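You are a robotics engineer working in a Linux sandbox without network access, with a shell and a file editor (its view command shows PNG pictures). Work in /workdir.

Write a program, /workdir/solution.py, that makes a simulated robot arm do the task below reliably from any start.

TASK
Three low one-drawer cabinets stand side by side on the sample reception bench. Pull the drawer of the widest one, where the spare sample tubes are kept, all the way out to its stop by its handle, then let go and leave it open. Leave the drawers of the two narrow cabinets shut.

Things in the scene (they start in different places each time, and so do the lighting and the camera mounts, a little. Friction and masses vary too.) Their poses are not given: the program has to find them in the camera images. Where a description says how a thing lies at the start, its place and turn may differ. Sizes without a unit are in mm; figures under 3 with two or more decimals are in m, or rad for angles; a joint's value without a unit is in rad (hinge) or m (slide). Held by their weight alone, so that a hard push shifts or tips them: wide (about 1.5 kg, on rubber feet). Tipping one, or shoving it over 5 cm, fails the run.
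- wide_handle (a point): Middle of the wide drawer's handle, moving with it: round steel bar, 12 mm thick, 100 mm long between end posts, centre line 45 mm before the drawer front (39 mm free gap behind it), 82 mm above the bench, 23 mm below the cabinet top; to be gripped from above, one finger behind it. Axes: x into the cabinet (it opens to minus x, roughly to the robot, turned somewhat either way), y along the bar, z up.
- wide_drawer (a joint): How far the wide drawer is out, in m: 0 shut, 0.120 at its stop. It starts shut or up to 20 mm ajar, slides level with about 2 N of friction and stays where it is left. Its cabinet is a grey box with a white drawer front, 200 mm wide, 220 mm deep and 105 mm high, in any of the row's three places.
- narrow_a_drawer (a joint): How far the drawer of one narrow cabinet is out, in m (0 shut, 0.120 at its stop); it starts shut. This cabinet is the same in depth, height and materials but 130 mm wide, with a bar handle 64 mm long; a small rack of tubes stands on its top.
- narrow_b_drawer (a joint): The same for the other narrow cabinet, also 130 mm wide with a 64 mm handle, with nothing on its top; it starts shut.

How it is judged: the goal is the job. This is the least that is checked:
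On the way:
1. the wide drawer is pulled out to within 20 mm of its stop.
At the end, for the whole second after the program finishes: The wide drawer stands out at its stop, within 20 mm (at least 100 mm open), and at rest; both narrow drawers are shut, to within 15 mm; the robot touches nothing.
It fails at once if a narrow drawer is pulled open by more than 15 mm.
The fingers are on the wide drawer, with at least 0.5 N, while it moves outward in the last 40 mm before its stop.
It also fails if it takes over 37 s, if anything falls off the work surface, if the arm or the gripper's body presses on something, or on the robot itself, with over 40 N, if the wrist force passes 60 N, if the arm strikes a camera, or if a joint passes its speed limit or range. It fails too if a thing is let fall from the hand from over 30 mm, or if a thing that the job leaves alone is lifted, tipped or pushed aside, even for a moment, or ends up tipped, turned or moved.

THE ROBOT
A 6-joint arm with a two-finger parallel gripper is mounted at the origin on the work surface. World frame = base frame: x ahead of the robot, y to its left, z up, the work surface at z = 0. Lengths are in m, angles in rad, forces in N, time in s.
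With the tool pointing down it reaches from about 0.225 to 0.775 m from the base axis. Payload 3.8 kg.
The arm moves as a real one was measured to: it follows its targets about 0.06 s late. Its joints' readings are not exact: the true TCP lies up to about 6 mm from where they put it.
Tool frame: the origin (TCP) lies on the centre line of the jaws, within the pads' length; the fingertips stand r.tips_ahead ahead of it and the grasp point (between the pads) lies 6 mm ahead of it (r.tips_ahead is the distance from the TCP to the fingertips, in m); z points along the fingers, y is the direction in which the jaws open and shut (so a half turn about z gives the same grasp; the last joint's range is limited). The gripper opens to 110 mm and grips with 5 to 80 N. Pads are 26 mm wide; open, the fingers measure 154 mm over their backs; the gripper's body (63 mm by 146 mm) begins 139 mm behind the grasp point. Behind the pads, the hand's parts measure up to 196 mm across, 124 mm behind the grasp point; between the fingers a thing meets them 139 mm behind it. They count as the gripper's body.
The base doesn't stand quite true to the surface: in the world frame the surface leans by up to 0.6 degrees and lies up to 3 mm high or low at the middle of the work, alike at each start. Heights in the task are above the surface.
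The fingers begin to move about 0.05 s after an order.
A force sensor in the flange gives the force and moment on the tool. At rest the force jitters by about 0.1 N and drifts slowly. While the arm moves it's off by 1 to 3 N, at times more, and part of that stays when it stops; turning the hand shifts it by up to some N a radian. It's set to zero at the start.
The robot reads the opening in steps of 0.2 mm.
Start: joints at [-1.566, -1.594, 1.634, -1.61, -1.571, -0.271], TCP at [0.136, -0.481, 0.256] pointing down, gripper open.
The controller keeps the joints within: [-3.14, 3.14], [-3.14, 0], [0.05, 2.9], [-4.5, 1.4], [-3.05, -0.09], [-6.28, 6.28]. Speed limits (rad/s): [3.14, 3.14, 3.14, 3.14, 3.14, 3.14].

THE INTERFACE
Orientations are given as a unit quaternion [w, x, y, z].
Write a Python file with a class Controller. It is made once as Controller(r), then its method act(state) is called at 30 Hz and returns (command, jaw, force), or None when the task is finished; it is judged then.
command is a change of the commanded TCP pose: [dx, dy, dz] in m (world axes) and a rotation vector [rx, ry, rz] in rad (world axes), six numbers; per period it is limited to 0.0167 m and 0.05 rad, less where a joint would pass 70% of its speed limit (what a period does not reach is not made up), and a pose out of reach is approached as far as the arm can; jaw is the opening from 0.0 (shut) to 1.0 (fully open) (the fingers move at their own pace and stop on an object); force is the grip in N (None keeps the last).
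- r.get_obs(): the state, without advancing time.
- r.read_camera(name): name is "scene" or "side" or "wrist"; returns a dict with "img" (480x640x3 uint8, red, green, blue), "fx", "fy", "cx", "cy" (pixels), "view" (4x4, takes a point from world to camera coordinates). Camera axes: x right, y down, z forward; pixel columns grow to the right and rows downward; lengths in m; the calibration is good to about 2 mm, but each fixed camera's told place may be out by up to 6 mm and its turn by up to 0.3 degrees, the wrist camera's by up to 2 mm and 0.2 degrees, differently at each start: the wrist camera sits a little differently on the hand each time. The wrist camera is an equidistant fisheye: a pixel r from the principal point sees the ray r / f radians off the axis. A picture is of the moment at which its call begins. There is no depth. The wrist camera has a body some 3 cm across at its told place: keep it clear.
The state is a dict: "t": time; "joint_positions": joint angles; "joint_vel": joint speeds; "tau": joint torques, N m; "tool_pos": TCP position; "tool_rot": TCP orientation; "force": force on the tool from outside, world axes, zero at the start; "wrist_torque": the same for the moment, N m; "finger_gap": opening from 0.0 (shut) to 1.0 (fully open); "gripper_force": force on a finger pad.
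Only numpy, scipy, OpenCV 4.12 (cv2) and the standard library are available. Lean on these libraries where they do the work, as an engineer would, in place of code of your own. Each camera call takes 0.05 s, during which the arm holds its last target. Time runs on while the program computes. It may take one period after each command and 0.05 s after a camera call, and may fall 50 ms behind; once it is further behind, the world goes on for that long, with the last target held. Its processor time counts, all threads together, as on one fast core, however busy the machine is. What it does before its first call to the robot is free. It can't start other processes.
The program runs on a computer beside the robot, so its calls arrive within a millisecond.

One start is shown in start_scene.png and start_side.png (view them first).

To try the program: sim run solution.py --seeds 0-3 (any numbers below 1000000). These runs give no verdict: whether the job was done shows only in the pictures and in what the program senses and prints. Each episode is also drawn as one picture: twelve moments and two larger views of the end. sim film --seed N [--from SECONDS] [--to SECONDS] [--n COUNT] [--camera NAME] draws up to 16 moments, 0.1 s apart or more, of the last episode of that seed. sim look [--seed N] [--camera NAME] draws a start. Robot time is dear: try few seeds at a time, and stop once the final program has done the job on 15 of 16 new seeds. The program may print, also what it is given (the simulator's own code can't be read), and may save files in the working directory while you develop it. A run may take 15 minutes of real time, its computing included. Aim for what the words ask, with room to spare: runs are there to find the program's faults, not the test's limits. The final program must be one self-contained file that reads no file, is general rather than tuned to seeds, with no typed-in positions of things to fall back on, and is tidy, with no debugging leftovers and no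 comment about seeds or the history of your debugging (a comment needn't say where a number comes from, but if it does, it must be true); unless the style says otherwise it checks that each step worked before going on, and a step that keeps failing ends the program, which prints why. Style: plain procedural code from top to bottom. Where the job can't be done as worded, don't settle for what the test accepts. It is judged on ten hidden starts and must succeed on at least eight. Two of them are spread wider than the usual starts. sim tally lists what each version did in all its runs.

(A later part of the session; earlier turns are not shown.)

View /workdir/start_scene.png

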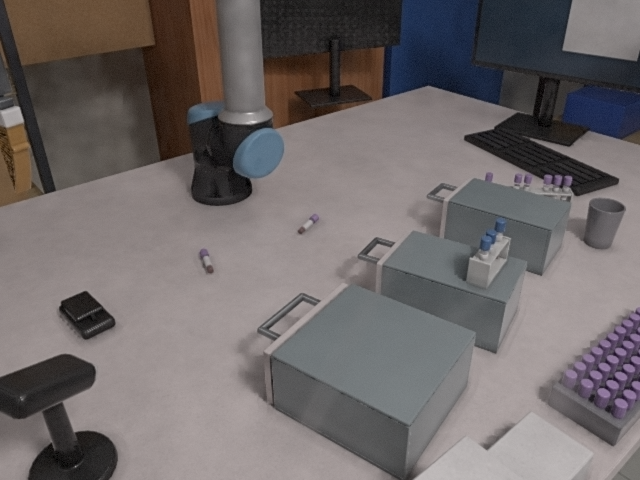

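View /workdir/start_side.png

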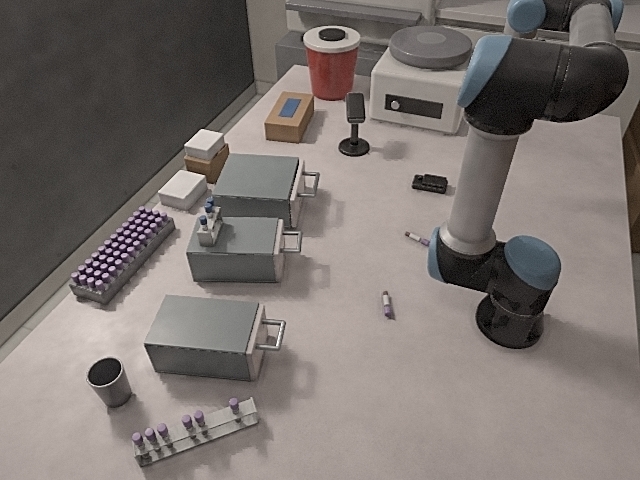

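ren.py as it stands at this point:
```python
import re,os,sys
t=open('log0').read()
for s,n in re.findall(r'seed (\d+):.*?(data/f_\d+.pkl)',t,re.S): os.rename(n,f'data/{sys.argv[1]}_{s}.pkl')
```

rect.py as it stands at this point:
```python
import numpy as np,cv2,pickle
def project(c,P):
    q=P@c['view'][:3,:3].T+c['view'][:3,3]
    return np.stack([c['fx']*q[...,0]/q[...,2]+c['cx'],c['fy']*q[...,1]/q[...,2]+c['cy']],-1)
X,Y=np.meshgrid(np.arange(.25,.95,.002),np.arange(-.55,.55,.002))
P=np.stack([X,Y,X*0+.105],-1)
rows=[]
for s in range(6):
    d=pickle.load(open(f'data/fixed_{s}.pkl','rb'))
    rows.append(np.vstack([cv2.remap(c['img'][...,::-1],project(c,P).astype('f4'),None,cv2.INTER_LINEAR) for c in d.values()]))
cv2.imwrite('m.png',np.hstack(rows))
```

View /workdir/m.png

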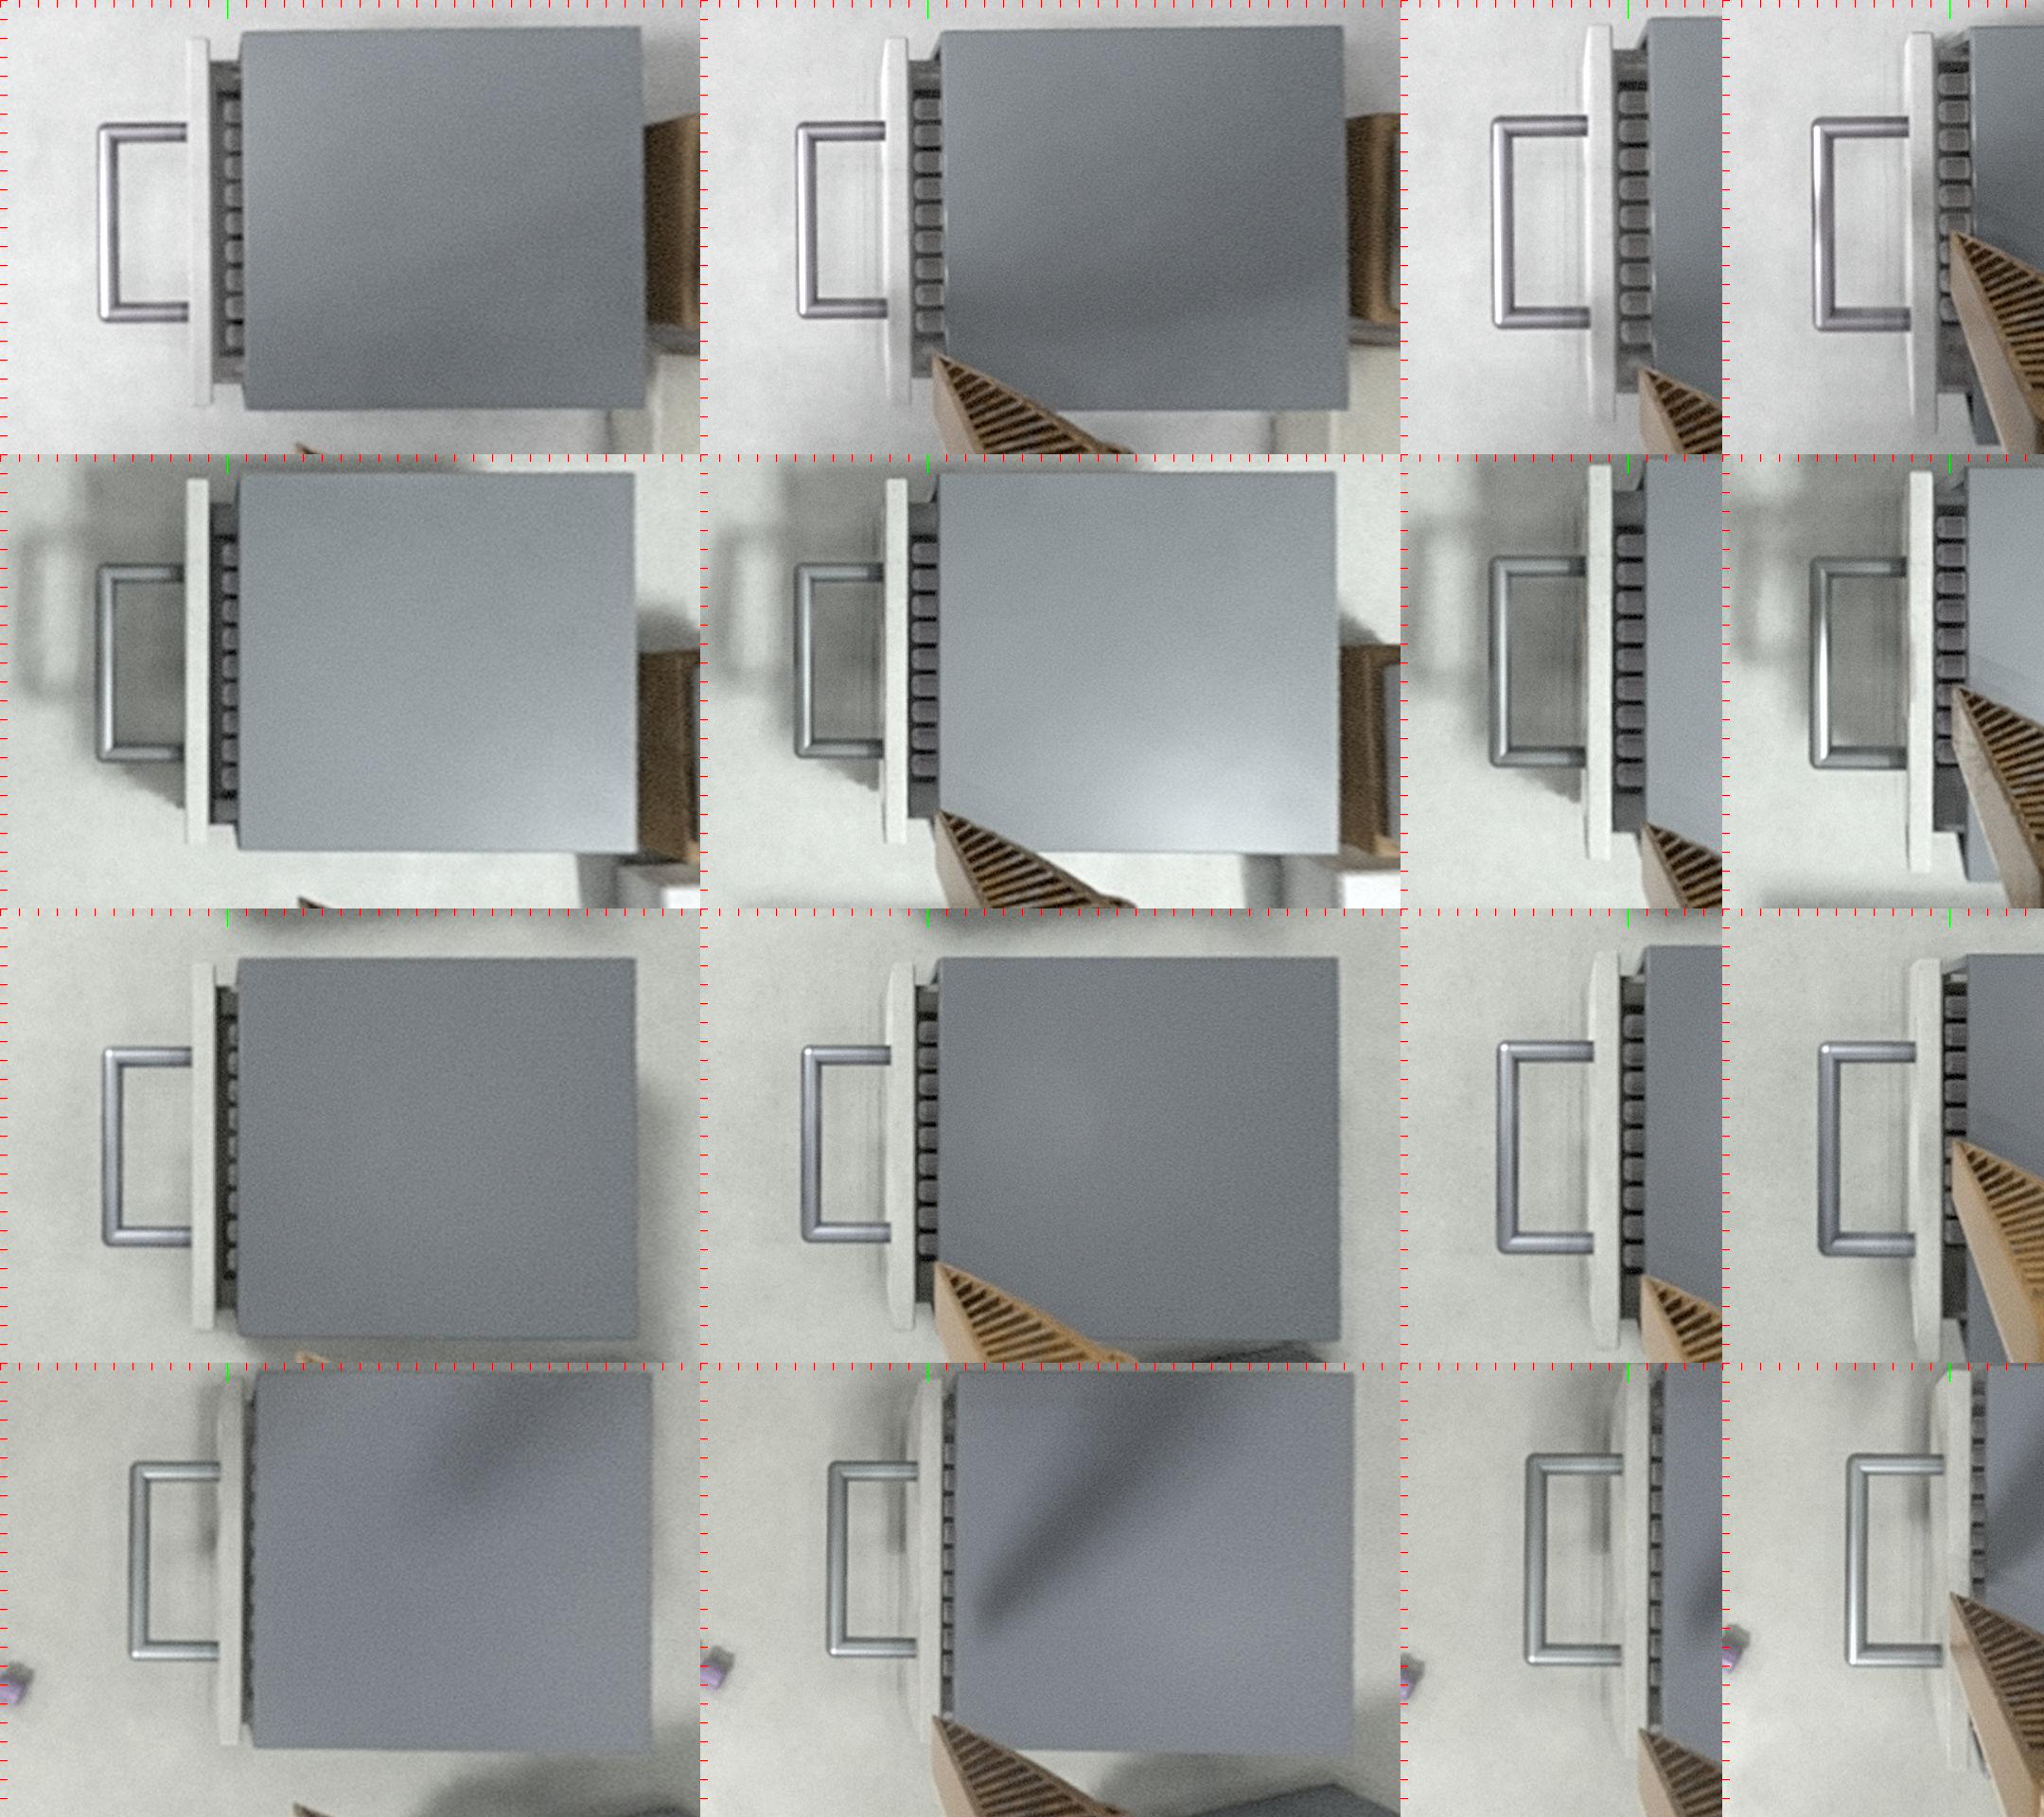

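```bash
cd /workdir; cat > solution.py <<'E'
"""Pull the drawer of the widest of three cabinets out to its stop.

The fixed cameras find the wide cabinet by the outline of its top. The wrist camera then measures
the top and the handle, the hand grips the bar from above and pulls until it feels the stop, and a
last look from above confirms that the drawer stands open.

A pose is (x, y, yaw) on the bench, with its x axis pointing into the cabinet. The cabinet's origin
is the middle of the front edge of its grey top; the handle's origin is the middle of the bar.
"""
import cv2
import numpy as np
from scipy.spatial.transform import Rotation

cv2.setNumThreads(1)

# The wide cabinet.
TOP_Z, TOP_DEPTH, TOP_WIDTH = 0.105, 0.210, 0.200
BAR_Z, BAR_RADIUS, BAR_LENGTH = 0.082, 0.006, 0.100
BAR_AHEAD = 0.056          # from the top's front edge to the bar, with the drawer shut
TRAVEL = 0.120
OPEN_ENOUGH = TRAVEL - 0.008

# Outlines as edges: (axis across the edge, place on that axis, start, end, polarity).
# Polarity is +1 where the picture brightens along the axis, -1 where it darkens, 0 for either.
TOP_OUTLINE = (
    [(0, x, -TOP_WIDTH / 2 + 0.01, TOP_WIDTH / 2 - 0.01, 0) for x in (0, TOP_DEPTH)]
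    + [(1, side * TOP_WIDTH / 2, 0.01, TOP_DEPTH - 0.01, 0) for side in (-1, 1)])
HANDLE_OUTLINE = (
    [(0, rim * BAR_RADIUS, -BAR_LENGTH / 2 + 0.01, BAR_LENGTH / 2 - 0.01, rim) for rim in (-1, 1)]
    + [(1, side * BAR_LENGTH / 2 + rim * BAR_RADIUS, 0.008, 0.032, rim)
       for side in (-1, 1) for rim in (-1, 1)])
MIN_TOP_SCORE, MIN_HANDLE_SCORE = 0.35, 0.30

# The robot.
RATE = 30
REACH_MIN, REACH_MAX = 0.225, 0.775
JAW_SPAN = 0.110
JAW_OPEN, JAW_NARROW, JAW_SHUT = 1.0, 0.030 / JAW_SPAN, 0.0
GRIP_FORCE = 10.0
SURVEY_Z, HOVER_Z, GRIP_Z = 0.28, 0.15, BAR_Z + 0.004
SURVEY_OFFSET = (-0.04, 0.08)   # TCP in the cabinet's frame, with the whole top clear of the fingers
SURVEY_REACH = 0.75

# Pulling.
PULL_SPEED, CREEP_SPEED, PULL_ACCEL = 0.06, 0.008, 0.12
CREEP_ZONE, OVERRUN = 0.010, 0.008
BUMP_FORCE, JAM_FORCE, STOP_FORCE = 8.0, 10.0, 3.0
YIELD_FORCE, YIELD_GAIN = 2.0, 0.001   # give way sideways beyond this force, in m/s per N

TRIES = 3
LAST_START = 23.0          # a pull begun later than this would not end in time


class Failure(Exception):
    """A step that could not be done."""


# ---------------------------------------------------------------- vision

def to_world(pose, x, y, z):
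    """World coordinates of the points (x, y) of a pose's frame, at height z."""
    c, s = np.cos(pose[2]), np.sin(pose[2])
    return np.stack(np.broadcast_arrays(pose[0] + c * x - s * y, pose[1] + s * x + c * y, z), -1)


def into_axis(pose):
    """Unit vector pointing into the cabinet."""
    return np.array([np.cos(pose[2]), np.sin(pose[2]), 0.0])


def plan_view(r, name, pose, z, half_size, cell):
    """Log brightness of the plane at height z around a pose, as one camera sees it."""
    cam = r.read_camera(name)
    ticks = np.arange(-half_size, half_size + 1) * cell
    rays = to_world(pose, *np.meshgrid(ticks, ticks), z) @ cam["view"][:3, :3].T + cam["view"][:3, 3]
    if name == "wrist":
        off_axis = np.hypot(rays[..., 0], rays[..., 1]) + 1e-9
        scale = np.arctan2(off_axis, rays[..., 2]) / off_axis
    else:
        scale = 1 / np.maximum(rays[..., 2], 1e-3)
    pixels = rays[..., :2] * scale[..., None] * (cam["fx"], cam["fy"]) + (cam["cx"], cam["cy"])
    grey = np.log(cv2.cvtColor(cam["img"], cv2.COLOR_RGB2GRAY).astype(np.float32) + 10)
    return cv2.remap(grey, pixels.astype(np.float32), None, cv2.INTER_LINEAR,
                     borderMode=cv2.BORDER_REPLICATE)


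def outline_scores(plan, outline, cell):
    """Score from 0 to 1 for the outline's origin lying at each cell; every edge has to show."""
    slopes = cv2.Sobel(plan, -1, 1, 0, scale=0.25), cv2.Sobel(plan, -1, 0, 1, scale=0.25)
    product = 1.0
    for axis, place, start, end, polarity in outline:
        order = -1 if axis else 1
        across = cv2.blur(slopes[axis], (1, 11)[::order])
        along = cv2.blur(np.abs(slopes[1 - axis]), (1, 11)[::order])
        strength = np.maximum((polarity * across if polarity else np.abs(across)) - along, 0.001)
        length = 2 * round((end - start) / cell / 2) + 1
        support = cv2.blur(strength / (strength + 0.05), (1, length)[::order])
        dx, dy = (place / cell, (start + end) / 2 / cell)[::order]
        product = product * cv2.warpAffine(support, np.array([[1, 0, -dx], [0, 1, -dy]]), plan.shape)
    return product ** (1 / len(outline))


def match_outline(r, cameras, outline, z, guess, span, turns, cell, slack=0.0):
    """Best (score, pose) of a level outline at height z, within span (x, y) of the guess.

    turns are the changes of yaw to try, in degrees; the cameras may disagree by slack.
    """
    extent = max(abs(value) for edge in outline for value in edge[1:4])
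    half = round((max(span) + extent) / cell) + 8
    plans = [plan_view(r, name, guess, z, half, cell) for name in cameras]
    nx, ny = round(span[0] / cell), round(span[1] / cell)
    width = 2 * round(slack / cell) + 1
    matches = []
    for turn in turns:
        spin = cv2.getRotationMatrix2D((half, half), turn, 1)
        total = 0.0
        for plan in plans:
            turned = cv2.warpAffine(plan, spin, plan.shape, borderMode=cv2.BORDER_REPLICATE)
            total = total + cv2.dilate(outline_scores(turned, outline, cell), np.ones((width, width)))
        total = cv2.blur(total / len(plans), (width, width))
        _, score, _, (i, j) = cv2.minMaxLoc(total[half - ny:half + ny + 1, half - nx:half + nx + 1])
        yaw = guess[2] + np.radians(turn)
        x, y, _ = to_world((guess[0], guess[1], yaw), (i - nx) * cell, (j - ny) * cell, z)
        matches.append((score, (x, y, yaw)))
    return max(matches)


def find(r, what, min_score, *search):
    """Pose from match_outline, with new pictures for as long as the match is too weak."""
    for _ in range(TRIES):
        score, pose = match_outline(r, *search)
        if score >= min_score:
            return pose
    raise Failure(f"cannot make out {what} (score {score:.2f})")


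def find_cabinet(r):
    """Rough pose of the wide cabinet, searched for over all the bench ahead of the robot."""
    ahead = ((REACH_MIN + REACH_MAX) / 2, 0.0, 0.0)
    return find(r, "the wide cabinet", MIN_TOP_SCORE, ("scene", "side"), TOP_OUTLINE, TOP_Z,
                ahead, (0.45, 0.6), np.arange(-50.0, 51, 2), 0.004, 0.008)


def measure_cabinet(r, rough):
    """Exact pose of the wide cabinet, from above."""
    return find(r, "the wide cabinet's top", MIN_TOP_SCORE, ("wrist",), TOP_OUTLINE, TOP_Z,
                rough, (0.03, 0.03), np.arange(-5, 5.1, 0.25), 0.001)


def measure_handle(r, cabinet):
    """Pose of the handle, anywhere along the drawer's travel, and how far out the drawer is."""
    x, y, _ = to_world(cabinet, -BAR_AHEAD - TRAVEL / 2, 0.0, BAR_Z)
    handle = find(r, "the wide handle", MIN_HANDLE_SCORE, ("wrist",), HANDLE_OUTLINE, BAR_Z,
                  (x, y, cabinet[2]), (TRAVEL / 2 + 0.012, 0.01), (0.0,), 0.001)
    return handle, np.subtract(cabinet, handle) @ into_axis(cabinet) - BAR_AHEAD


# ---------------------------------------------------------------- motion
# These generators yield one command per period. `arm` holds the latest state and what was last
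# commanded: position, rotation and jaw.

def step(arm, shift=(0, 0, 0), turn=(0, 0, 0)):
    """One period's command, noted in arm."""
    arm["pos"] = arm["pos"] + shift
    arm["rot"] = Rotation.from_rotvec(turn) * arm["rot"]
    return np.r_[shift, turn].astype(float), arm["jaw"], GRIP_FORCE


def wait(arm, seconds):
    """Hold still; returns the mean force over the last few periods."""
    forces = []
    for _ in range(round(seconds * RATE)):
        yield step(arm)
        forces.append(arm["state"]["force"])
    return np.mean(forces[-4:], axis=0)


def set_jaw(arm, jaw):
    """Move the fingers and wait until they stand still; returns the gap in m."""
    arm["jaw"] = jaw
    for _ in range(12):
        before = arm["state"]["finger_gap"]
        yield from wait(arm, 0.2)
        if abs(arm["state"]["finger_gap"] - before) < 0.004:
            break
    return arm["state"]["finger_gap"] * JAW_SPAN


def move(arm, target, yaw, speed, max_force=np.inf):
    """Swing smoothly about the base to a target, pointing down, with the jaws opening along yaw.

    Returns False if the force changed by more than max_force on the way and so ended the move.
    """
    c, s = np.cos(yaw), np.sin(yaw)
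    turn = (Rotation.from_matrix([[-s, c, 0], [c, s, 0], [0, 0, -1]]) * arm["rot"].inv()).as_rotvec()
    start, end = (np.array([np.hypot(x, y), np.arctan2(y, x), z]) for x, y, z in (arm["pos"], target))
    length = np.linalg.norm((end - start) * (1, max(start[0], end[0]), 1))
    periods = round(RATE * max(np.pi / 2 * max(length / speed, np.linalg.norm(turn)), 0.5))
    shares = (1 - np.cos(np.linspace(0, np.pi, periods + 1))) / 2
    rest_force = arm["state"]["force"]
    for before, share in zip(shares, shares[1:]):
        radius, bearing, z = start + share * (end - start)
        point = np.array([radius * np.cos(bearing), radius * np.sin(bearing), z])
        yield step(arm, point - arm["pos"], turn * (share - before))
        if np.linalg.norm(arm["state"]["force"] - rest_force) > max_force:
            return False
    yield from wait(arm, 0.25)
    if np.linalg.norm(arm["state"]["tool_pos"] - target) > 0.004:
        raise Failure(f"the arm did not reach {np.round(target, 3)}")
    return True


def pull(arm, outward, distance, free_force):
    """Draw the gripped handle out, creeping over the last stretch until the stop is felt.

    distance is the expected way to the stop. Returns whether the stop was felt.
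    """
    pulled, speed, drags = 0.0, 0.0, []
    while pulled < distance + OVERRUN:
        force = arm["state"]["force"] - free_force
        drags.append(-force @ outward)
        near_stop = pulled > distance - CREEP_ZONE
        at_stop = near_stop and np.mean(drags[-2:]) > np.median(drags[-RATE:]) + STOP_FORCE
        if at_stop or drags[-1] > JAM_FORCE:
            return near_stop
        room = max(distance - CREEP_ZONE - pulled, 0.0)
        speed = min(speed + PULL_ACCEL / RATE, PULL_SPEED, np.sqrt(CREEP_SPEED ** 2 + PULL_ACCEL * room))
        sideways = force + drags[-1] * outward
        give = YIELD_GAIN * (sideways - np.clip(sideways, -YIELD_FORCE, YIELD_FORCE))
        pulled += speed / RATE
        yield step(arm, (speed * outward + give) / RATE)
    return False


# ---------------------------------------------------------------- the job

def survey(r, arm, cabinet):
    """Look down on the cabinet; returns its pose, its handle's pose and the drawer's opening."""
    spot = to_world(cabinet, *SURVEY_OFFSET, SURVEY_Z)
    spot[:2] *= min(1.0, SURVEY_REACH / np.hypot(*spot[:2]))
    arm["jaw"] = JAW_OPEN
    yield from move(arm, spot, cabinet[2], 0.35)
    cabinet = measure_cabinet(r, cabinet)
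    return cabinet, *measure_handle(r, cabinet)


def open_drawer(r, arm, cabinet, handle):
    """Grip the bar, pull, let go and rise clear; returns what happened, in words."""
    yaw, outward = cabinet[2], -into_axis(cabinet)
    yield from move(arm, to_world(handle, 0, 0, HOVER_Z), yaw, 0.25)
    handle, opening = measure_handle(r, cabinet)
    arm["jaw"] = JAW_NARROW
    yield from move(arm, to_world(handle, 0, 0, HOVER_Z - 0.01), yaw, 0.1)
    if abs((yield from set_jaw(arm, JAW_NARROW)) - JAW_NARROW * JAW_SPAN) > 0.003:
        raise Failure("the fingers did not close far enough to fit behind the bar")

    if not (yield from move(arm, to_world(handle, 0, 0, GRIP_Z), yaw, 0.07, BUMP_FORCE)):
        outcome = "the fingers met something on the way down"
    else:
        free_force = yield from wait(arm, 0.15)
        gap = yield from set_jaw(arm, JAW_SHUT)
        if abs(gap - 2 * BAR_RADIUS) > BAR_RADIUS:
            outcome = f"the fingers missed the bar (gap {gap * 1000:.0f} mm)"
        elif (yield from pull(arm, outward, TRAVEL - opening, free_force)):
            outcome = "pulled until the stop was felt"
        else:
            outcome = "pulled, but did not feel the stop where it should be"
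        if (yield from set_jaw(arm, JAW_NARROW)) < 3 * BAR_RADIUS:
            raise Failure("the fingers did not let go of the bar")

    yield from move(arm, np.r_[arm["pos"][:2], HOVER_Z + 0.05], yaw, 0.15)
    return outcome


def job(r, arm):
    """The whole task, from the first picture to the last check."""
    arm["pos"] = np.array(arm["state"]["tool_pos"])
    arm["rot"] = Rotation.from_quat(arm["state"]["tool_rot"], scalar_first=True)
    try:
        cabinet = find_cabinet(r)
        cabinet, handle, opening = yield from survey(r, arm, cabinet)
        print(f"wide cabinet at {np.round(cabinet, 3)}, drawer {opening * 1000:.0f} mm out")
        for _ in range(TRIES):
            outcome = yield from open_drawer(r, arm, cabinet, handle)
            earlier = cabinet
            cabinet, handle, opening = yield from survey(r, arm, cabinet)
            shifted = np.hypot(cabinet[0] - earlier[0], cabinet[1] - earlier[1])
            print(f"{outcome}; drawer {opening * 1000:.0f} mm out, cabinet moved {shifted * 1000:.0f} mm")
            if opening >= OPEN_ENOUGH:
                return
            if arm["state"]["t"] > LAST_START:
                break
        raise Failure("the drawer is still short of its stop")
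    except Failure as reason:
        print(f"giving up: {reason}")


class Controller:
    def __init__(self, r):
        self.arm = {"jaw": JAW_OPEN}
        self.commands = job(r, self.arm)

    def act(self, state):
        self.arm["state"] = state
        return next(self.commands, None)
E
cat > off.py <<'E'
import pickle,time,numpy as np,solution as S,rectlib
np.set_printoptions(precision=4,suppress=True)
class Rb:
    def __init__(s,d): s.d=d
    def read_camera(s,n): return s.d[n]
mo=S.match_outline
def m2(*a):
    t=time.process_time();o=mo(*a);print('   score %.2f'%o[0],np.array(o[1]),'%.2fs'%(time.process_time()-t),end='');return o
S.match_outline=m2
for s in range(20):
    d=pickle.load(open(f'data/fixed_{s}.pkl','rb'))
    ref=rectlib.find_tops(list(d.values()))
    p=S.find_cabinet(Rb(d));print(s,np.subtract(p,ref[0][1:]),'2nd %.2f'%mo(Rb(d),('scene','side'),S.TOP_OUTLINE,.105,ref[1][1:],(.1,.08),np.arange(-10.,11,2),.004,.008)[0])
for s in range(6,10):
    pose,cs=pickle.load(open(f'data/w_{s}.pkl','rb'))
    cab=S.measure_cabinet(Rb({'wrist':cs[0]}),pose);print()
    S.measure_cabinet(Rb({'wrist':cs[1]}),pose);print()
    for c in cs[:3]: print(' ',S.measure_handle(Rb({'wrist':c}),cab)[1])
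E
python3 off.py
```

```text
   score 0.62 [ 0.6054 -0.2452  0.0698] 0.74s0 [ 0.0013 -0.0005  0.    ] 2nd 0.55
   score 0.67 [0.5257 0.128  0.2793] 0.72s1 [0.0039 0.0033 0.    ] 2nd 0.59
   score 0.74 [ 0.5565  0.058  -0.4189] 0.73s2 [ 0.005 -0.002  0.   ] 2nd 0.54
   score 0.71 [ 0.5497  0.3093 -0.0698] 0.71s3 [0.0075 0.0031 0.    ] 2nd 0.46
   score 0.80 [ 0.6804  0.0191 -0.1396] 0.70s4 [ 0.0061 -0.0006  0.    ] 2nd 0.41
   score 0.71 [ 0.6253 -0.144   0.1396] 0.72s5 [ 0.0054 -0.0022  0.0349] 2nd 0.57
   score 0.77 [ 0.6625 -0.2738 -0.0349] 0.68s6 [ 0.007  -0.0024  0.    ] 2nd 0.52
   score 0.63 [ 0.6638 -0.3345  0.0349] 0.68s7 [0.0051 0.0004 0.    ] 2nd 0.41
   score 0.74 [ 0.5314 -0.0171 -0.0349] 0.68s8 [0.0051 0.0006 0.    ] 2nd 0.48
   score 0.60 [ 0.4655 -0.1726 -0.1745] 0.68s9 [ 0.0029 -0.0054  0.    ] 2nd 0.42
   score 0.73 [ 0.5376 -0.1073 -0.3491] 0.74s10 [ 0.0001 -0.0033  0.    ] 2nd 0.53
   score 0.72 [ 0.5019  0.0841 -0.0698] 0.70s11 [0.0083 0.     0.    ] 2nd 0.50
   score 0.65 [ 0.6093 -0.3373 -0.1047] 0.67s12 [ 0.0056 -0.0063  0.0349] 2nd 0.43
   score 0.64 [ 0.6381 -0.282  -0.1396] 0.70s13 [ 0.006  -0.0016  0.    ] 2nd 0.46
   score 0.54 [0.5958 0.3516 0.0349] 0.69s14 [ 0.0062 -0.0046  0.    ] 2nd 0.44
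   score 0.73 [ 0.6077 -0.0145 -0.2443] 0.69s15 [ 0.0052 -0.0065  0.    ] 2nd 0.55
   score 0.74 [ 0.5573 -0.2662  0.0349] 0.69s16 [ 0.0062 -0.0026  0.    ] 2nd 0.43
   score 0.78 [ 0.6745  0.07   -0.0349] 0.71s17 [0.0042 0.0027 0.    ] 2nd 0.47
   score 0.65 [ 0.6368  0.0252 -0.1396] 0.68s18 [ 0.0038 -0.0033  0.    ] 2nd 0.43
   score 0.63 [0.43   0.2587 0.2793] 0.70s19 [ 0.0084 -0.0041  0.0349] 2nd 0.48
   score 0.74 [ 0.6644 -0.2758 -0.0393] 0.43s
   score 0.60 [ 0.6664 -0.2758 -0.0393] 0.40s
   score 0.84 [ 0.5885 -0.2718 -0.0393] 0.01s  0.02000000000000004
   score 0.87 [ 0.5885 -0.2718 -0.0393] 0.01s  0.02000000000000004
   score 0.83 [ 0.5885 -0.2708 -0.0393] 0.01s  0.01999999999999997
   score 0.80 [ 0.6651 -0.3446  0.0349] 0.40s
   score 0.72 [ 0.6661 -0.3446  0.0349] 0.41s
   score 0.71 [ 0.5921 -0.3472  0.0349] 0.01s  0.017000000000000008
   score 0.73 [ 0.5921 -0.3482  0.0349] 0.01s  0.016999999999999967
   score 0.78 [ 0.5911 -0.3472  0.0349] 0.01s  0.017999999999999967
   score 0.67 [ 0.5325 -0.013  -0.0349] 0.40s
   score 0.64 [ 0.5335 -0.012  -0.0349] 0.41s
   score 0.86 [ 0.4626 -0.0095 -0.0349] 0.01s  0.014000000000000033
   score 0.86 [ 0.4626 -0.0095 -0.0349] 0.01s  0.014000000000000033
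   score 0.66 [ 0.4626 -0.0085 -0.0349] 0.01s  0.014000000000000047
   score 0.62 [ 0.4736 -0.1863 -0.1658] 0.40s
   score 0.63 [ 0.4746 -0.1855 -0.1702] 0.40s
   score 0.84 [ 0.4116 -0.1749 -0.1658] 0.01s  0.006999999999999999
   score 0.84 [ 0.4116 -0.1749 -0.1658] 0.01s  0.006999999999999999
   score 0.72 [ 0.4108 -0.1737 -0.1658] 0.01s  0.008000000000000014
```

```bash
cd /workdir; python3 - <<'E'
s=open('solution.py').read()
a=s.index('# Outlines as edges');b=s.index('# The robot.')
s=s[:a]+'''# Outlines seen from above. An edge is (axis across it, place on that axis, start, end, polarity),
# with polarity +1 where the picture brightens along the axis, -1 where it darkens, 0 for either.
# A blank is a featureless rectangle (x of its middle, size in x, size in y).
TOP_OUTLINE = {
    "name": "the wide cabinet's top", "z": TOP_Z, "min_score": 0.35,
    "edges": [(0, x, -TOP_WIDTH / 2 + 0.01, TOP_WIDTH / 2 - 0.01, 0) for x in (0, TOP_DEPTH)]
    + [(1, side * TOP_WIDTH / 2, 0.01, TOP_DEPTH - 0.01, 0) for side in (-1, 1)],
    "blanks": [(TOP_DEPTH / 2, TOP_DEPTH - 0.03, TOP_WIDTH - 0.03)]}
HANDLE_OUTLINE = {
    "name": "the wide handle", "z": BAR_Z, "min_score": 0.35,
    "edges": [(0, rim * BAR_RADIUS, -BAR_LENGTH / 2 + 0.01, BAR_LENGTH / 2 - 0.01, rim) for rim in (-1, 1)]
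    + [(1, side * BAR_LENGTH / 2 + rim * BAR_RADIUS, 0.008, 0.032, rim)
       for side in (-1, 1) for rim in (-1, 1)],
    "blanks": []}

'''+s[b:]
a=s.index('def outline_scores');b=s.index('# ---------------------------------------------------------------- motion')
s=s[:a]+'''def mean_over(image, middle, size, cell):
    """For each cell, the image's mean over a rectangle (middle, size) placed relative to it."""
    means = cv2.blur(image, tuple(2 * round(side / cell / 2) + 1 for side in size))
    shift = np.array([[1, 0, -middle[0] / cell], [0, 1, -middle[1] / cell]])
    return cv2.warpAffine(means, shift, image.shape)


def outline_scores(plan, outline, cell):
    """Score, at most 1, for the outline's origin lying at each cell; every edge has to show."""
    slopes = cv2.Sobel(plan, -1, 1, 0, scale=0.25), cv2.Sobel(plan, -1, 0, 1, scale=0.25)
    scores = 1.0
    for axis, place, start, end, polarity in outline["edges"]:
        order = -1 if axis else 1
        across = cv2.blur(slopes[axis], (1, 11)[::order])
        along = cv2.blur(np.abs(slopes[1 - axis]), (1, 11)[::order])
        strength = np.maximum((polarity * across if polarity else np.abs(across)) - along, 0.001)
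        scores = scores * mean_over(strength / (strength + 0.03), (place, (start + end) / 2)[::order],
                                    (0, end - start)[::order], cell)
    scores = scores ** (1 / len(outline["edges"]))
    for middle, *size in outline["blanks"]:
        clutter = np.clip((cv2.magnitude(*slopes) - 0.04) / 0.08, 0, 1)
        scores = scores - 2.5 * mean_over(clutter, (middle, 0), size, cell)
    return scores


def match_outline(r, cameras, outline, guess, span, turns, cell, slack=0.0):
    """Best (score, pose) of an outline in new pictures, within span (x, y) of the guess.

    turns are the changes of yaw to try, in degrees; the cameras may disagree by slack.
    """
    extent = max(abs(value) for edge in outline["edges"] for value in edge[1:4])
    half = round((max(span) + extent) / cell) + 8
    plans = [plan_view(r, name, guess, outline["z"], half, cell) for name in cameras]
    nx, ny = round(span[0] / cell), round(span[1] / cell)
    width = 2 * round(slack / cell) + 1
    matches = []
    for turn in turns:
        spin = cv2.getRotationMatrix2D((half, half), turn, 1)
        total = 0.0
        for plan in plans:
            turned = cv2.warpAffine(plan, spin, plan.shape, borderMode=cv2.BORDER_REPLICATE)
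            total = total + cv2.dilate(outline_scores(turned, outline, cell), np.ones((width, width)))
        total = cv2.blur(total / len(plans), (width, width))
        _, score, _, (i, j) = cv2.minMaxLoc(total[half - ny:half + ny + 1, half - nx:half + nx + 1])
        yaw = guess[2] + np.radians(turn)
        x, y, _ = to_world((guess[0], guess[1], yaw), (i - nx) * cell, (j - ny) * cell, 0)
        matches.append((score, (x, y, yaw)))
    return max(matches)


def find(r, cameras, outline, guess, **search):
    """Pose from match_outline, tried again while the match is too weak."""
    for _ in range(TRIES):
        score, pose = match_outline(r, cameras, outline, guess, **search)
        if score >= outline["min_score"]:
            return pose
    raise Failure(f"cannot make out {outline['name']} from {', '.join(cameras)} (score {score:.2f})")


def find_cabinet(r):
    """Rough pose of the wide cabinet, searched for over all the bench ahead of the robot."""
    return find(r, ("scene", "side"), TOP_OUTLINE, ((REACH_MIN + REACH_MAX) / 2, 0.0, 0.0),
                span=(0.45, 0.55), turns=np.arange(-50.0, 51, 2), cell=0.003, slack=0.009)


def measure_cabinet(r, rough):
    """Exact pose of the wide cabinet, from above."""
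    return find(r, ("wrist",), TOP_OUTLINE, rough,
                span=(0.035, 0.035), turns=np.arange(-5, 5.1, 0.25), cell=0.001)


def measure_handle(r, cabinet):
    """Pose of the handle, anywhere along the drawer's travel, and how far out the drawer is."""
    x, y, _ = to_world(cabinet, -BAR_AHEAD - TRAVEL / 2, 0, 0)
    handle = find(r, ("wrist",), HANDLE_OUTLINE, (x, y, cabinet[2]),
                  span=(TRAVEL / 2 + 0.012, 0.01), turns=(0.0,), cell=0.001)
    return handle, np.subtract(cabinet, handle) @ into_axis(cabinet) - BAR_AHEAD


'''+s[b:]
open('solution.py','w').write(s)
o=open('off.py').read()
o=o.replace("def m2(*a)","def m2(*a,**k)").replace("mo(*a)","mo(*a,**k)").replace("S.TOP_OUTLINE,.105,","S.TOP_OUTLINE,").replace(".004,.008",".003,.009")
open('off.py','w').write(o)
E
python3 off.py
```

```text
   score 0.67 [ 0.6105 -0.2423  0.0349] 1.32s0 [ 0.0065  0.0024 -0.0349] 2nd 0.41
   score 0.77 [0.5254 0.129  0.2793] 1.34s1 [0.0036 0.0042 0.    ] 2nd 0.39
   score 0.79 [ 0.5552  0.0575 -0.4189] 1.34s2 [ 0.0037 -0.0025  0.    ] 2nd 0.39
   score 0.78 [ 0.5485  0.3064 -0.0698] 1.35s3 [0.0063 0.0002 0.    ] 2nd 0.27
   score 0.81 [ 0.6811  0.017  -0.1396] 1.37s4 [ 0.0069 -0.0027  0.    ] 2nd 0.12
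   score 0.76 [ 0.6265 -0.1458  0.1396] 1.35s5 [ 0.0067 -0.004   0.0349] 2nd 0.16
   score 0.82 [ 0.6616 -0.2728 -0.0349] 1.22s6 [ 0.006  -0.0014  0.    ] 2nd 0.30
   score 0.69 [ 0.6618 -0.3366  0.0349] 1.37s7 [ 0.0031 -0.0017  0.    ] 2nd 0.29
   score 0.78 [ 0.5324 -0.0191 -0.0349] 1.33s8 [ 0.006  -0.0014  0.    ] 2nd 0.32
   score 0.64 [ 0.4668 -0.1708 -0.1745] 1.31s9 [ 0.0043 -0.0036  0.    ] 2nd 0.22
   score 0.76 [ 0.5369 -0.1092 -0.3491] 1.25s10 [-0.0006 -0.0052  0.    ] 2nd 0.31
   score 0.77 [ 0.4998  0.0811 -0.0349] 1.41s11 [ 0.0063 -0.003   0.0349] 2nd 0.07
   score 0.70 [ 0.6093 -0.3373 -0.1047] 1.53s12 [ 0.0056 -0.0063  0.0349] 2nd 0.22
   score 0.70 [ 0.636  -0.2827 -0.1396] 2.15s13 [ 0.0039 -0.0023  0.    ] 2nd 0.21
   score 0.59 [0.5957 0.3546 0.0349] 2.18s14 [ 0.0061 -0.0016  0.    ] 2nd 0.21
   score 0.79 [ 0.6077 -0.0145 -0.2443] 1.58s15 [ 0.0052 -0.0065  0.    ] 2nd 0.34
   score 0.81 [ 0.5573 -0.2652  0.0349] 1.42s16 [ 0.0061 -0.0016  0.    ] 2nd 0.23
   score 0.82 [ 0.6765  0.0689 -0.0349] 1.54s17 [0.0061 0.0016 0.    ] 2nd 0.26
   score 0.72 [ 0.6366  0.0232 -0.1396] 1.43s18 [ 0.0035 -0.0052  0.    ] 2nd 0.20
   score 0.70 [0.4285 0.2604 0.2793] 1.46s19 [ 0.0069 -0.0024  0.0349] 2nd 0.29
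   score 0.81 [ 0.6644 -0.2758 -0.0393] 0.61s
   score 0.67 [ 0.6664 -0.2758 -0.0393] 0.59s
   score 0.90 [ 0.5885 -0.2718 -0.0393] 0.01s  0.02000000000000004
   score 0.92 [ 0.5885 -0.2718 -0.0393] 0.01s  0.02000000000000004
   score 0.89 [ 0.5885 -0.2708 -0.0393] 0.01s  0.01999999999999997
   score 0.86 [ 0.6651 -0.3446  0.0349] 0.58s
   score 0.78 [ 0.6661 -0.3446  0.0349] 0.55s
   score 0.80 [ 0.5921 -0.3472  0.0349] 0.01s  0.017000000000000008
   score 0.81 [ 0.5921 -0.3482  0.0349] 0.01s  0.016999999999999967
   score 0.85 [ 0.5911 -0.3472  0.0349] 0.01s  0.017999999999999967
   score 0.77 [ 0.5335 -0.013  -0.0305] 0.59s
   score 0.69 [ 0.5335 -0.012  -0.0305] 0.54s
   score 0.91 [ 0.4625 -0.0098 -0.0305] 0.01s  0.014999999999999979
   score 0.91 [ 0.4625 -0.0098 -0.0305] 0.01s  0.014999999999999979
   score 0.76 [ 0.4626 -0.0088 -0.0305] 0.01s  0.014999999999999979
   score 0.71 [ 0.4736 -0.1863 -0.1658] 0.58s
   score 0.70 [ 0.4746 -0.1855 -0.1702] 0.56s
   score 0.90 [ 0.4116 -0.1749 -0.1658] 0.01s  0.006999999999999999
   score 0.90 [ 0.4116 -0.1749 -0.1658] 0.01s  0.006999999999999999
   score 0.80 [ 0.4108 -0.1737 -0.1658] 0.01s  0.008000000000000014
```

```bash
cd /workdir; cat > tail.txt <<'E'

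import pickle
_mo=match_outline
def match_outline(*a,**k):
    o=_mo(*a,**k);print('  score %.2f'%o[0],np.round(o[1],4));return o
_C=Controller
class Rec:
    def __init__(s,r): s.r=r;s.c=[]
    def read_camera(s,n):
        c=s.r.read_camera(n);s.c.append((n,c));return c
class Controller(_C):
    def __init__(s,r):
        s.rec=Rec(r);super().__init__(s.rec);s.log=[]
    def act(s,st):
        o=super().act(st);s.log.append((st,s.arm['pos'].copy(),s.arm['jaw']))
        if o is None:
            name='data/f_%d.pkl'%int(s.rec.c[0][1]['img'].sum())
            pickle.dump((s.log,s.rec.c),open(name,'wb'));print(name)
        return o
E
cat > tr.py <<'E'
import pickle,sys,numpy as np
np.set_printoptions(precision=2,suppress=True,linewidth=150)
from scipy.spatial.transform import Rotation as R
log,_=pickle.load(open(f'data/r_{sys.argv[1]}.pkl','rb'))
for i,(st,p,j) in enumerate(log):
    if p[2]<.12 and i%2==0:
        M=R.from_quat(st['tool_rot'],scalar_first=True).as_matrix()
        print('%.2f'%st['t'],M.T@st['tool_pos']*1000,M.T@st['force'],'gap %.1f grip %.1f'%(st['finger_gap']*110,st['gripper_force']))
E
cat solution.py tail.txt > dev.py; sim run dev.py --seeds 2-3 | tee log0; python3 ren.py r; python3 tr.py 2
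```

```text
seed 2: ran (20.35 s, 2.63 s of it while the program computed)
  peaks (forces smoothed over 0.04 s; joint_speed as a share of its limit): {'wrist_N': 5.42, 'joint_speed': 0.34}
  printed:
      score 0.79 [ 0.5552  0.0575 -0.4189]
      score 0.79 [ 0.5559  0.0517 -0.4145]
      score 0.80 [ 0.4905  0.0794 -0.4145]
    wide cabinet at [ 0.556  0.052 -0.415], drawer 15 mm out
      score 0.52 [ 0.4896  0.0798 -0.4145]
      score 0.65 [ 0.5504  0.0542 -0.4145]
      score 0.91 [ 0.3862  0.1253 -0.4145]
    pulled, but did not feel the stop where it should be; drawer 123 mm out, cabinet moved 6 mm
    data/f_96354915.pkl
seed 3: ran (21.41 s, 2.56 s of it while the program computed)
  peaks (forces smoothed over 0.04 s; joint_speed as a share of its limit): {'wrist_N': 6.49, 'joint_speed': 0.39}
  printed:
      score 0.78 [ 0.5485  0.3064 -0.0698]
      score 0.75 [ 0.5538  0.31   -0.0742]
      score 0.59 [ 0.4808  0.3134 -0.0742]
    wide cabinet at [ 0.554  0.31  -0.074], drawer 17 mm out
      score 0.39 [ 0.4818  0.3133 -0.0742]
      score 0.74 [ 0.5537  0.309  -0.0611]
      score 0.85 [ 0.373   0.32   -0.0611]
    pulled until the stop was felt; drawer 125 mm out, cabinet moved 1 mm
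    data/f_102472120.pkl
seed 2 drawn, picture: /workdir/pics/film_27_2.png
seed 3 drawn, picture: /workdir/pics/film_27_3.png
2 run
9.39 [ 270.27  416.04 -123.09] [-1.81  0.15 -0.34] gap 30.0 grip 0.0
9.46 [ 270.26  416.02 -118.61] [-1.09  0.22 -1.16] gap 30.0 grip 0.0
9.53 [ 270.26  416.   -113.96] [-2.46 -0.29  0.45] gap 30.0 grip 0.0
9.59 [ 270.25  415.98 -109.28] [-1.55 -0.14 -0.07] gap 30.0 grip 0.0
9.66 [ 270.25  415.96 -104.71] [-1.46  0.78 -0.38] gap 30.0 grip 0.0
9.72 [ 270.24  415.96 -100.39] [-1.63  0.47  0.14] gap 30.0 grip 0.0
9.79 [270.24 415.93 -96.46] [-1.68 -0.38  0.02] gap 30.0 grip 0.0
9.86 [270.23 415.92 -93.03] [-1.12  0.23  0.54] gap 30.0 grip 0.0
9.93 [270.24 415.93 -90.22] [-2.19 -0.54  0.35] gap 30.0 grip 0.0
9.99 [270.22 415.9  -88.09] [-1.3  -0.27 -0.29] gap 30.0 grip 0.0
10.06 [270.22 415.88 -86.72] [-1.28 -0.22 -0.37] gap 30.0 grip 0.0
10.12 [270.22 415.88 -86.12] [-1.48  0.14  0.15] gap 30.0 grip 0.0
10.19 [270.24 415.93 -86.02] [-1.48 -0.    0.21] gap 30.0 grip 0.0
10.26 [270.24 415.96 -86.01] [-1.62  0.07  0.24] gap 30.0 grip 0.0
10.32 [270.24 415.97 -86.02] [-1.38  0.14  0.49] gap 30.0 grip 0.0
10.39 [270.25 415.99 -86.01] [-1.1  -0.03  0.15] gap 30.0 grip 0.0
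10.46 [270.25 415.98 -86.01] [-1.48  0.1   0.28] gap 30.0 grip 0.0
10.53 [270.25 415.97 -86.01] [-1.36 -0.03  0.69] gap 30.0 grip 0.0
10.59 [270.25 415.99 -86.01] [-1.47  0.09  0.02] gap 21.0 grip 0.0
10.66 [270.25 416.03 -85.99] [-0.49  1.17 -1.3 ] gap 9.7 grip 10.0
10.72 [270.24 416.06 -85.99] [-0.66  0.49 -0.46] gap 9.7 grip 10.0
10.79 [270.25 416.05 -85.99] [-1.03  0.29 -0.62] gap 9.7 grip 10.0
10.86 [270.25 416.05 -85.99] [-0.82  0.18 -0.71] gap 9.7 grip 10.0
10.93 [270.24 416.04 -85.98] [-1.19  0.87 -0.6 ] gap 9.7 grip 10.0
10.99 [270.26 415.89 -85.87] [-0.87  3.21  1.  ] gap 9.7 grip 10.0
11.06 [270.28 415.09 -85.83] [-0.99  2.43  0.89] gap 9.7 grip 10.0
11.12 [270.29 413.74 -85.83] [-0.83  2.19  0.29] gap 9.7 grip 10.0
11.19 [270.28 411.86 -85.83] [-1.46  2.28  0.59] gap 9.7 grip 10.0
11.26 [270.27 409.38 -85.84] [-0.78  2.74  1.72] gap 9.7 grip 10.0
11.32 [270.27 406.42 -85.86] [-2.01  2.32  2.1 ] gap 9.7 grip 10.0
11.39 [270.26 402.92 -85.86] [-1.77  2.19  2.2 ] gap 9.7 grip 10.0
11.46 [270.26 398.98 -85.86] [-0.94  2.03  1.96] gap 9.7 grip 10.0
11.53 [270.25 394.95 -85.88] [-1.12  2.33  3.38] gap 9.7 grip 10.0
11.59 [270.24 390.96 -85.84] [-0.5   2.59  2.66] gap 9.7 grip 10.0
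11.66 [270.24 386.96 -85.81] [-1.2   2.41  2.01] gap 9.7 grip 10.0
11.72 [270.24 382.97 -85.8 ] [-0.71  2.41  1.47] gap 9.7 grip 10.0
11.79 [270.24 378.94 -85.81] [-0.88  2.5   1.46] gap 9.7 grip 10.0
11.86 [270.23 374.94 -85.81] [-1.17  2.25  2.71] gap 9.7 grip 10.0
11.93 [270.23 370.92 -85.81] [-1.33  2.24  2.04] gap 9.7 grip 10.0
11.99 [270.23 366.93 -85.79] [-1.16  2.3   1.9 ] gap 9.7 grip 10.0
12.06 [270.23 362.93 -85.79] [-1.37  2.22  3.34] gap 9.7 grip 10.0
12.12 [270.23 358.94 -85.75] [-0.84  2.46  3.3 ] gap 9.7 grip 10.0
12.19 [270.23 354.96 -85.7 ] [-1.37  2.77  1.7 ] gap 9.7 grip 10.0
12.26 [270.24 350.97 -85.68] [-1.77  2.68  2.56] gap 9.7 grip 10.0
12.32 [270.22 347.08 -85.68] [-1.49  2.41  2.29] gap 9.7 grip 10.0
12.39 [270.22 343.43 -85.68] [-1.38  2.01  2.3 ] gap 9.7 grip 10.0
12.46 [270.21 340.08 -85.69] [-1.51  2.66  2.32] gap 9.7 grip 10.0
12.53 [270.21 337.01 -85.68] [-1.84  2.66  2.7 ] gap 9.7 grip 10.0
12.59 [270.22 334.23 -85.63] [-2.18  2.02  3.05] gap 9.7 grip 10.0
12.66 [270.22 331.71 -85.62] [-1.66  2.55  1.53] gap 9.7 grip 10.0
12.72 [270.24 329.51 -85.6 ] [-1.31  3.1   1.33] gap 9.7 grip 10.0
12.79 [270.24 327.52 -85.6 ] [-1.09  1.69  1.69] gap 9.7 grip 10.0
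12.86 [270.24 325.81 -85.6 ] [-1.2   1.78  1.45] gap 9.7 grip 10.0
12.93 [270.23 324.38 -85.6 ] [-1.61  1.86  1.63] gap 9.7 grip 10.0
12.99 [270.25 323.23 -85.6 ] [-1.16  2.13  1.48] gap 9.7 grip 10.0
13.06 [270.23 322.38 -85.61] [-0.98  2.37  2.18] gap 9.7 grip 10.0
13.12 [270.24 321.77 -85.61] [-1.07  2.04  1.68] gap 9.7 grip 10.0
13.19 [270.24 321.25 -85.6 ] [-1.73  2.08  2.16] gap 9.7 grip 10.0
13.26 [270.24 320.71 -85.6 ] [-0.89  1.58  1.44] gap 9.7 grip 10.0
13.32 [270.24 320.18 -85.6 ] [-1.21  2.09  1.75] gap 9.7 grip 10.0
13.39 [270.24 319.64 -85.6 ] [-1.24  2.13  1.73] gap 9.7 grip 10.0
13.46 [270.24 319.11 -85.6 ] [-1.78  1.95  1.71] gap 9.7 grip 10.0
13.53 [270.25 318.57 -85.6 ] [-1.24  1.87  1.65] gap 9.7 grip 10.0
13.59 [270.25 318.04 -85.6 ] [-1.89  1.6   2.29] gap 9.7 grip 10.0
13.66 [270.25 317.5  -85.6 ] [-0.48  2.4   2.02] gap 9.7 grip 10.0
13.72 [270.24 316.97 -85.6 ] [-1.04  2.07  2.67] gap 9.7 grip 10.0
13.79 [270.24 316.44 -85.59] [-1.36  2.64  2.49] gap 9.7 grip 10.0
13.86 [270.25 315.92 -85.57] [-1.38  2.8   2.21] gap 9.7 grip 10.0
13.93 [270.25 315.39 -85.58] [-0.59  2.7   2.14] gap 9.7 grip 10.0
13.99 [270.24 314.86 -85.57] [-0.78  2.04  2.23] gap 9.7 grip 10.0
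14.06 [270.24 314.31 -85.57] [-1.27  2.31  2.14] gap 9.7 grip 10.0
14.12 [270.24 313.78 -85.58] [-1.03  2.19  2.44] gap 9.7 grip 10.0
14.19 [270.25 313.26 -85.57] [-0.9   2.21  1.56] gap 9.7 grip 10.0
14.26 [270.24 312.71 -85.58] [-0.88  2.34  2.02] gap 9.7 grip 10.0
14.32 [270.25 312.18 -85.57] [-0.3   2.02  2.23] gap 9.7 grip 10.0
14.39 [270.24 311.65 -85.57] [-1.09  2.28  1.61] gap 9.7 grip 10.0
14.46 [270.25 311.1  -85.57] [-0.61  2.    1.91] gap 9.7 grip 10.0
14.53 [270.25 310.67 -85.52] [-0.66  4.94  3.58] gap 9.7 grip 10.0
14.59 [270.23 310.28 -85.44] [-0.51  4.28  2.87] gap 9.7 grip 10.0
14.66 [270.24 309.82 -85.36] [-0.26  5.1   2.38] gap 9.7 grip 10.0
14.72 [270.25 309.31 -85.33] [-1.18  5.11  2.66] gap 9.7 grip 10.0
14.79 [270.26 308.8  -85.31] [-1.59  4.49  2.69] gap 9.7 grip 10.0
14.86 [270.25 308.29 -85.27] [-1.14  4.45  2.36] gap 9.7 grip 10.0
14.93 [270.26 307.77 -85.25] [-1.28  4.45  2.53] gap 9.7 grip 10.0
14.99 [270.26 307.25 -85.24] [-1.25  4.54  2.16] gap 9.7 grip 10.0
15.06 [270.26 306.71 -85.24] [-0.95  4.32  2.05] gap 9.7 grip 10.0
15.12 [270.27 306.18 -85.24] [-1.12  4.15  2.  ] gap 9.7 grip 10.0
15.19 [270.27 305.64 -85.24] [-1.34  4.2   2.27] gap 9.7 grip 10.0
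15.26 [270.27 305.11 -85.24] [-1.12  4.41  2.34] gap 9.7 grip 10.0
15.32 [270.26 304.59 -85.24] [-0.66  4.1   1.71] gap 9.7 grip 10.0
15.39 [270.26 304.06 -85.4 ] [-1.12 -0.09 -0.42] gap 18.6 grip 0.0
15.46 [270.25 303.9  -85.45] [-0.84  0.16 -0.31] gap 27.1 grip 0.0
15.53 [270.24 303.91 -85.45] [-0.92  0.26 -0.72] gap 29.3 grip 0.0
15.59 [270.25 303.91 -85.45] [-0.95  0.14 -0.66] gap 29.8 grip 0.0
15.66 [270.25 303.9  -85.45] [-1.06  0.14 -0.46] gap 30.0 grip 0.0
15.72 [270.24 303.92 -85.45] [-1.19  0.11 -0.62] gap 30.0 grip 0.0
15.79 [270.25 303.9  -85.45] [-1.09  0.18 -0.7 ] gap 30.0 grip 0.0
15.86 [270.25 303.9  -85.45] [-0.96 -0.01 -0.63] gap 30.0 grip 0.0
15.93 [270.25 303.91 -85.47] [-1.19  0.32 -0.6 ] gap 30.0 grip 0.0
15.99 [270.19 303.78 -86.2 ] [-1.56  0.04 -0.2 ] gap 30.0 grip 0.0
16.06 [270.17 303.73 -88.44] [-0.99 -0.35  0.39] gap 30.0 grip 0.0
16.12 [270.17 303.72 -92.32] [-1.32 -0.35  1.29] gap 30.0 grip 0.0
16.19 [270.18 303.73 -97.73] [-0.68  0.14  0.9 ] gap 30.0 grip 0.0
16.26 [ 270.19  303.76 -104.51] [-1.44 -0.62  1.46] gap 30.0 grip 0.0
```

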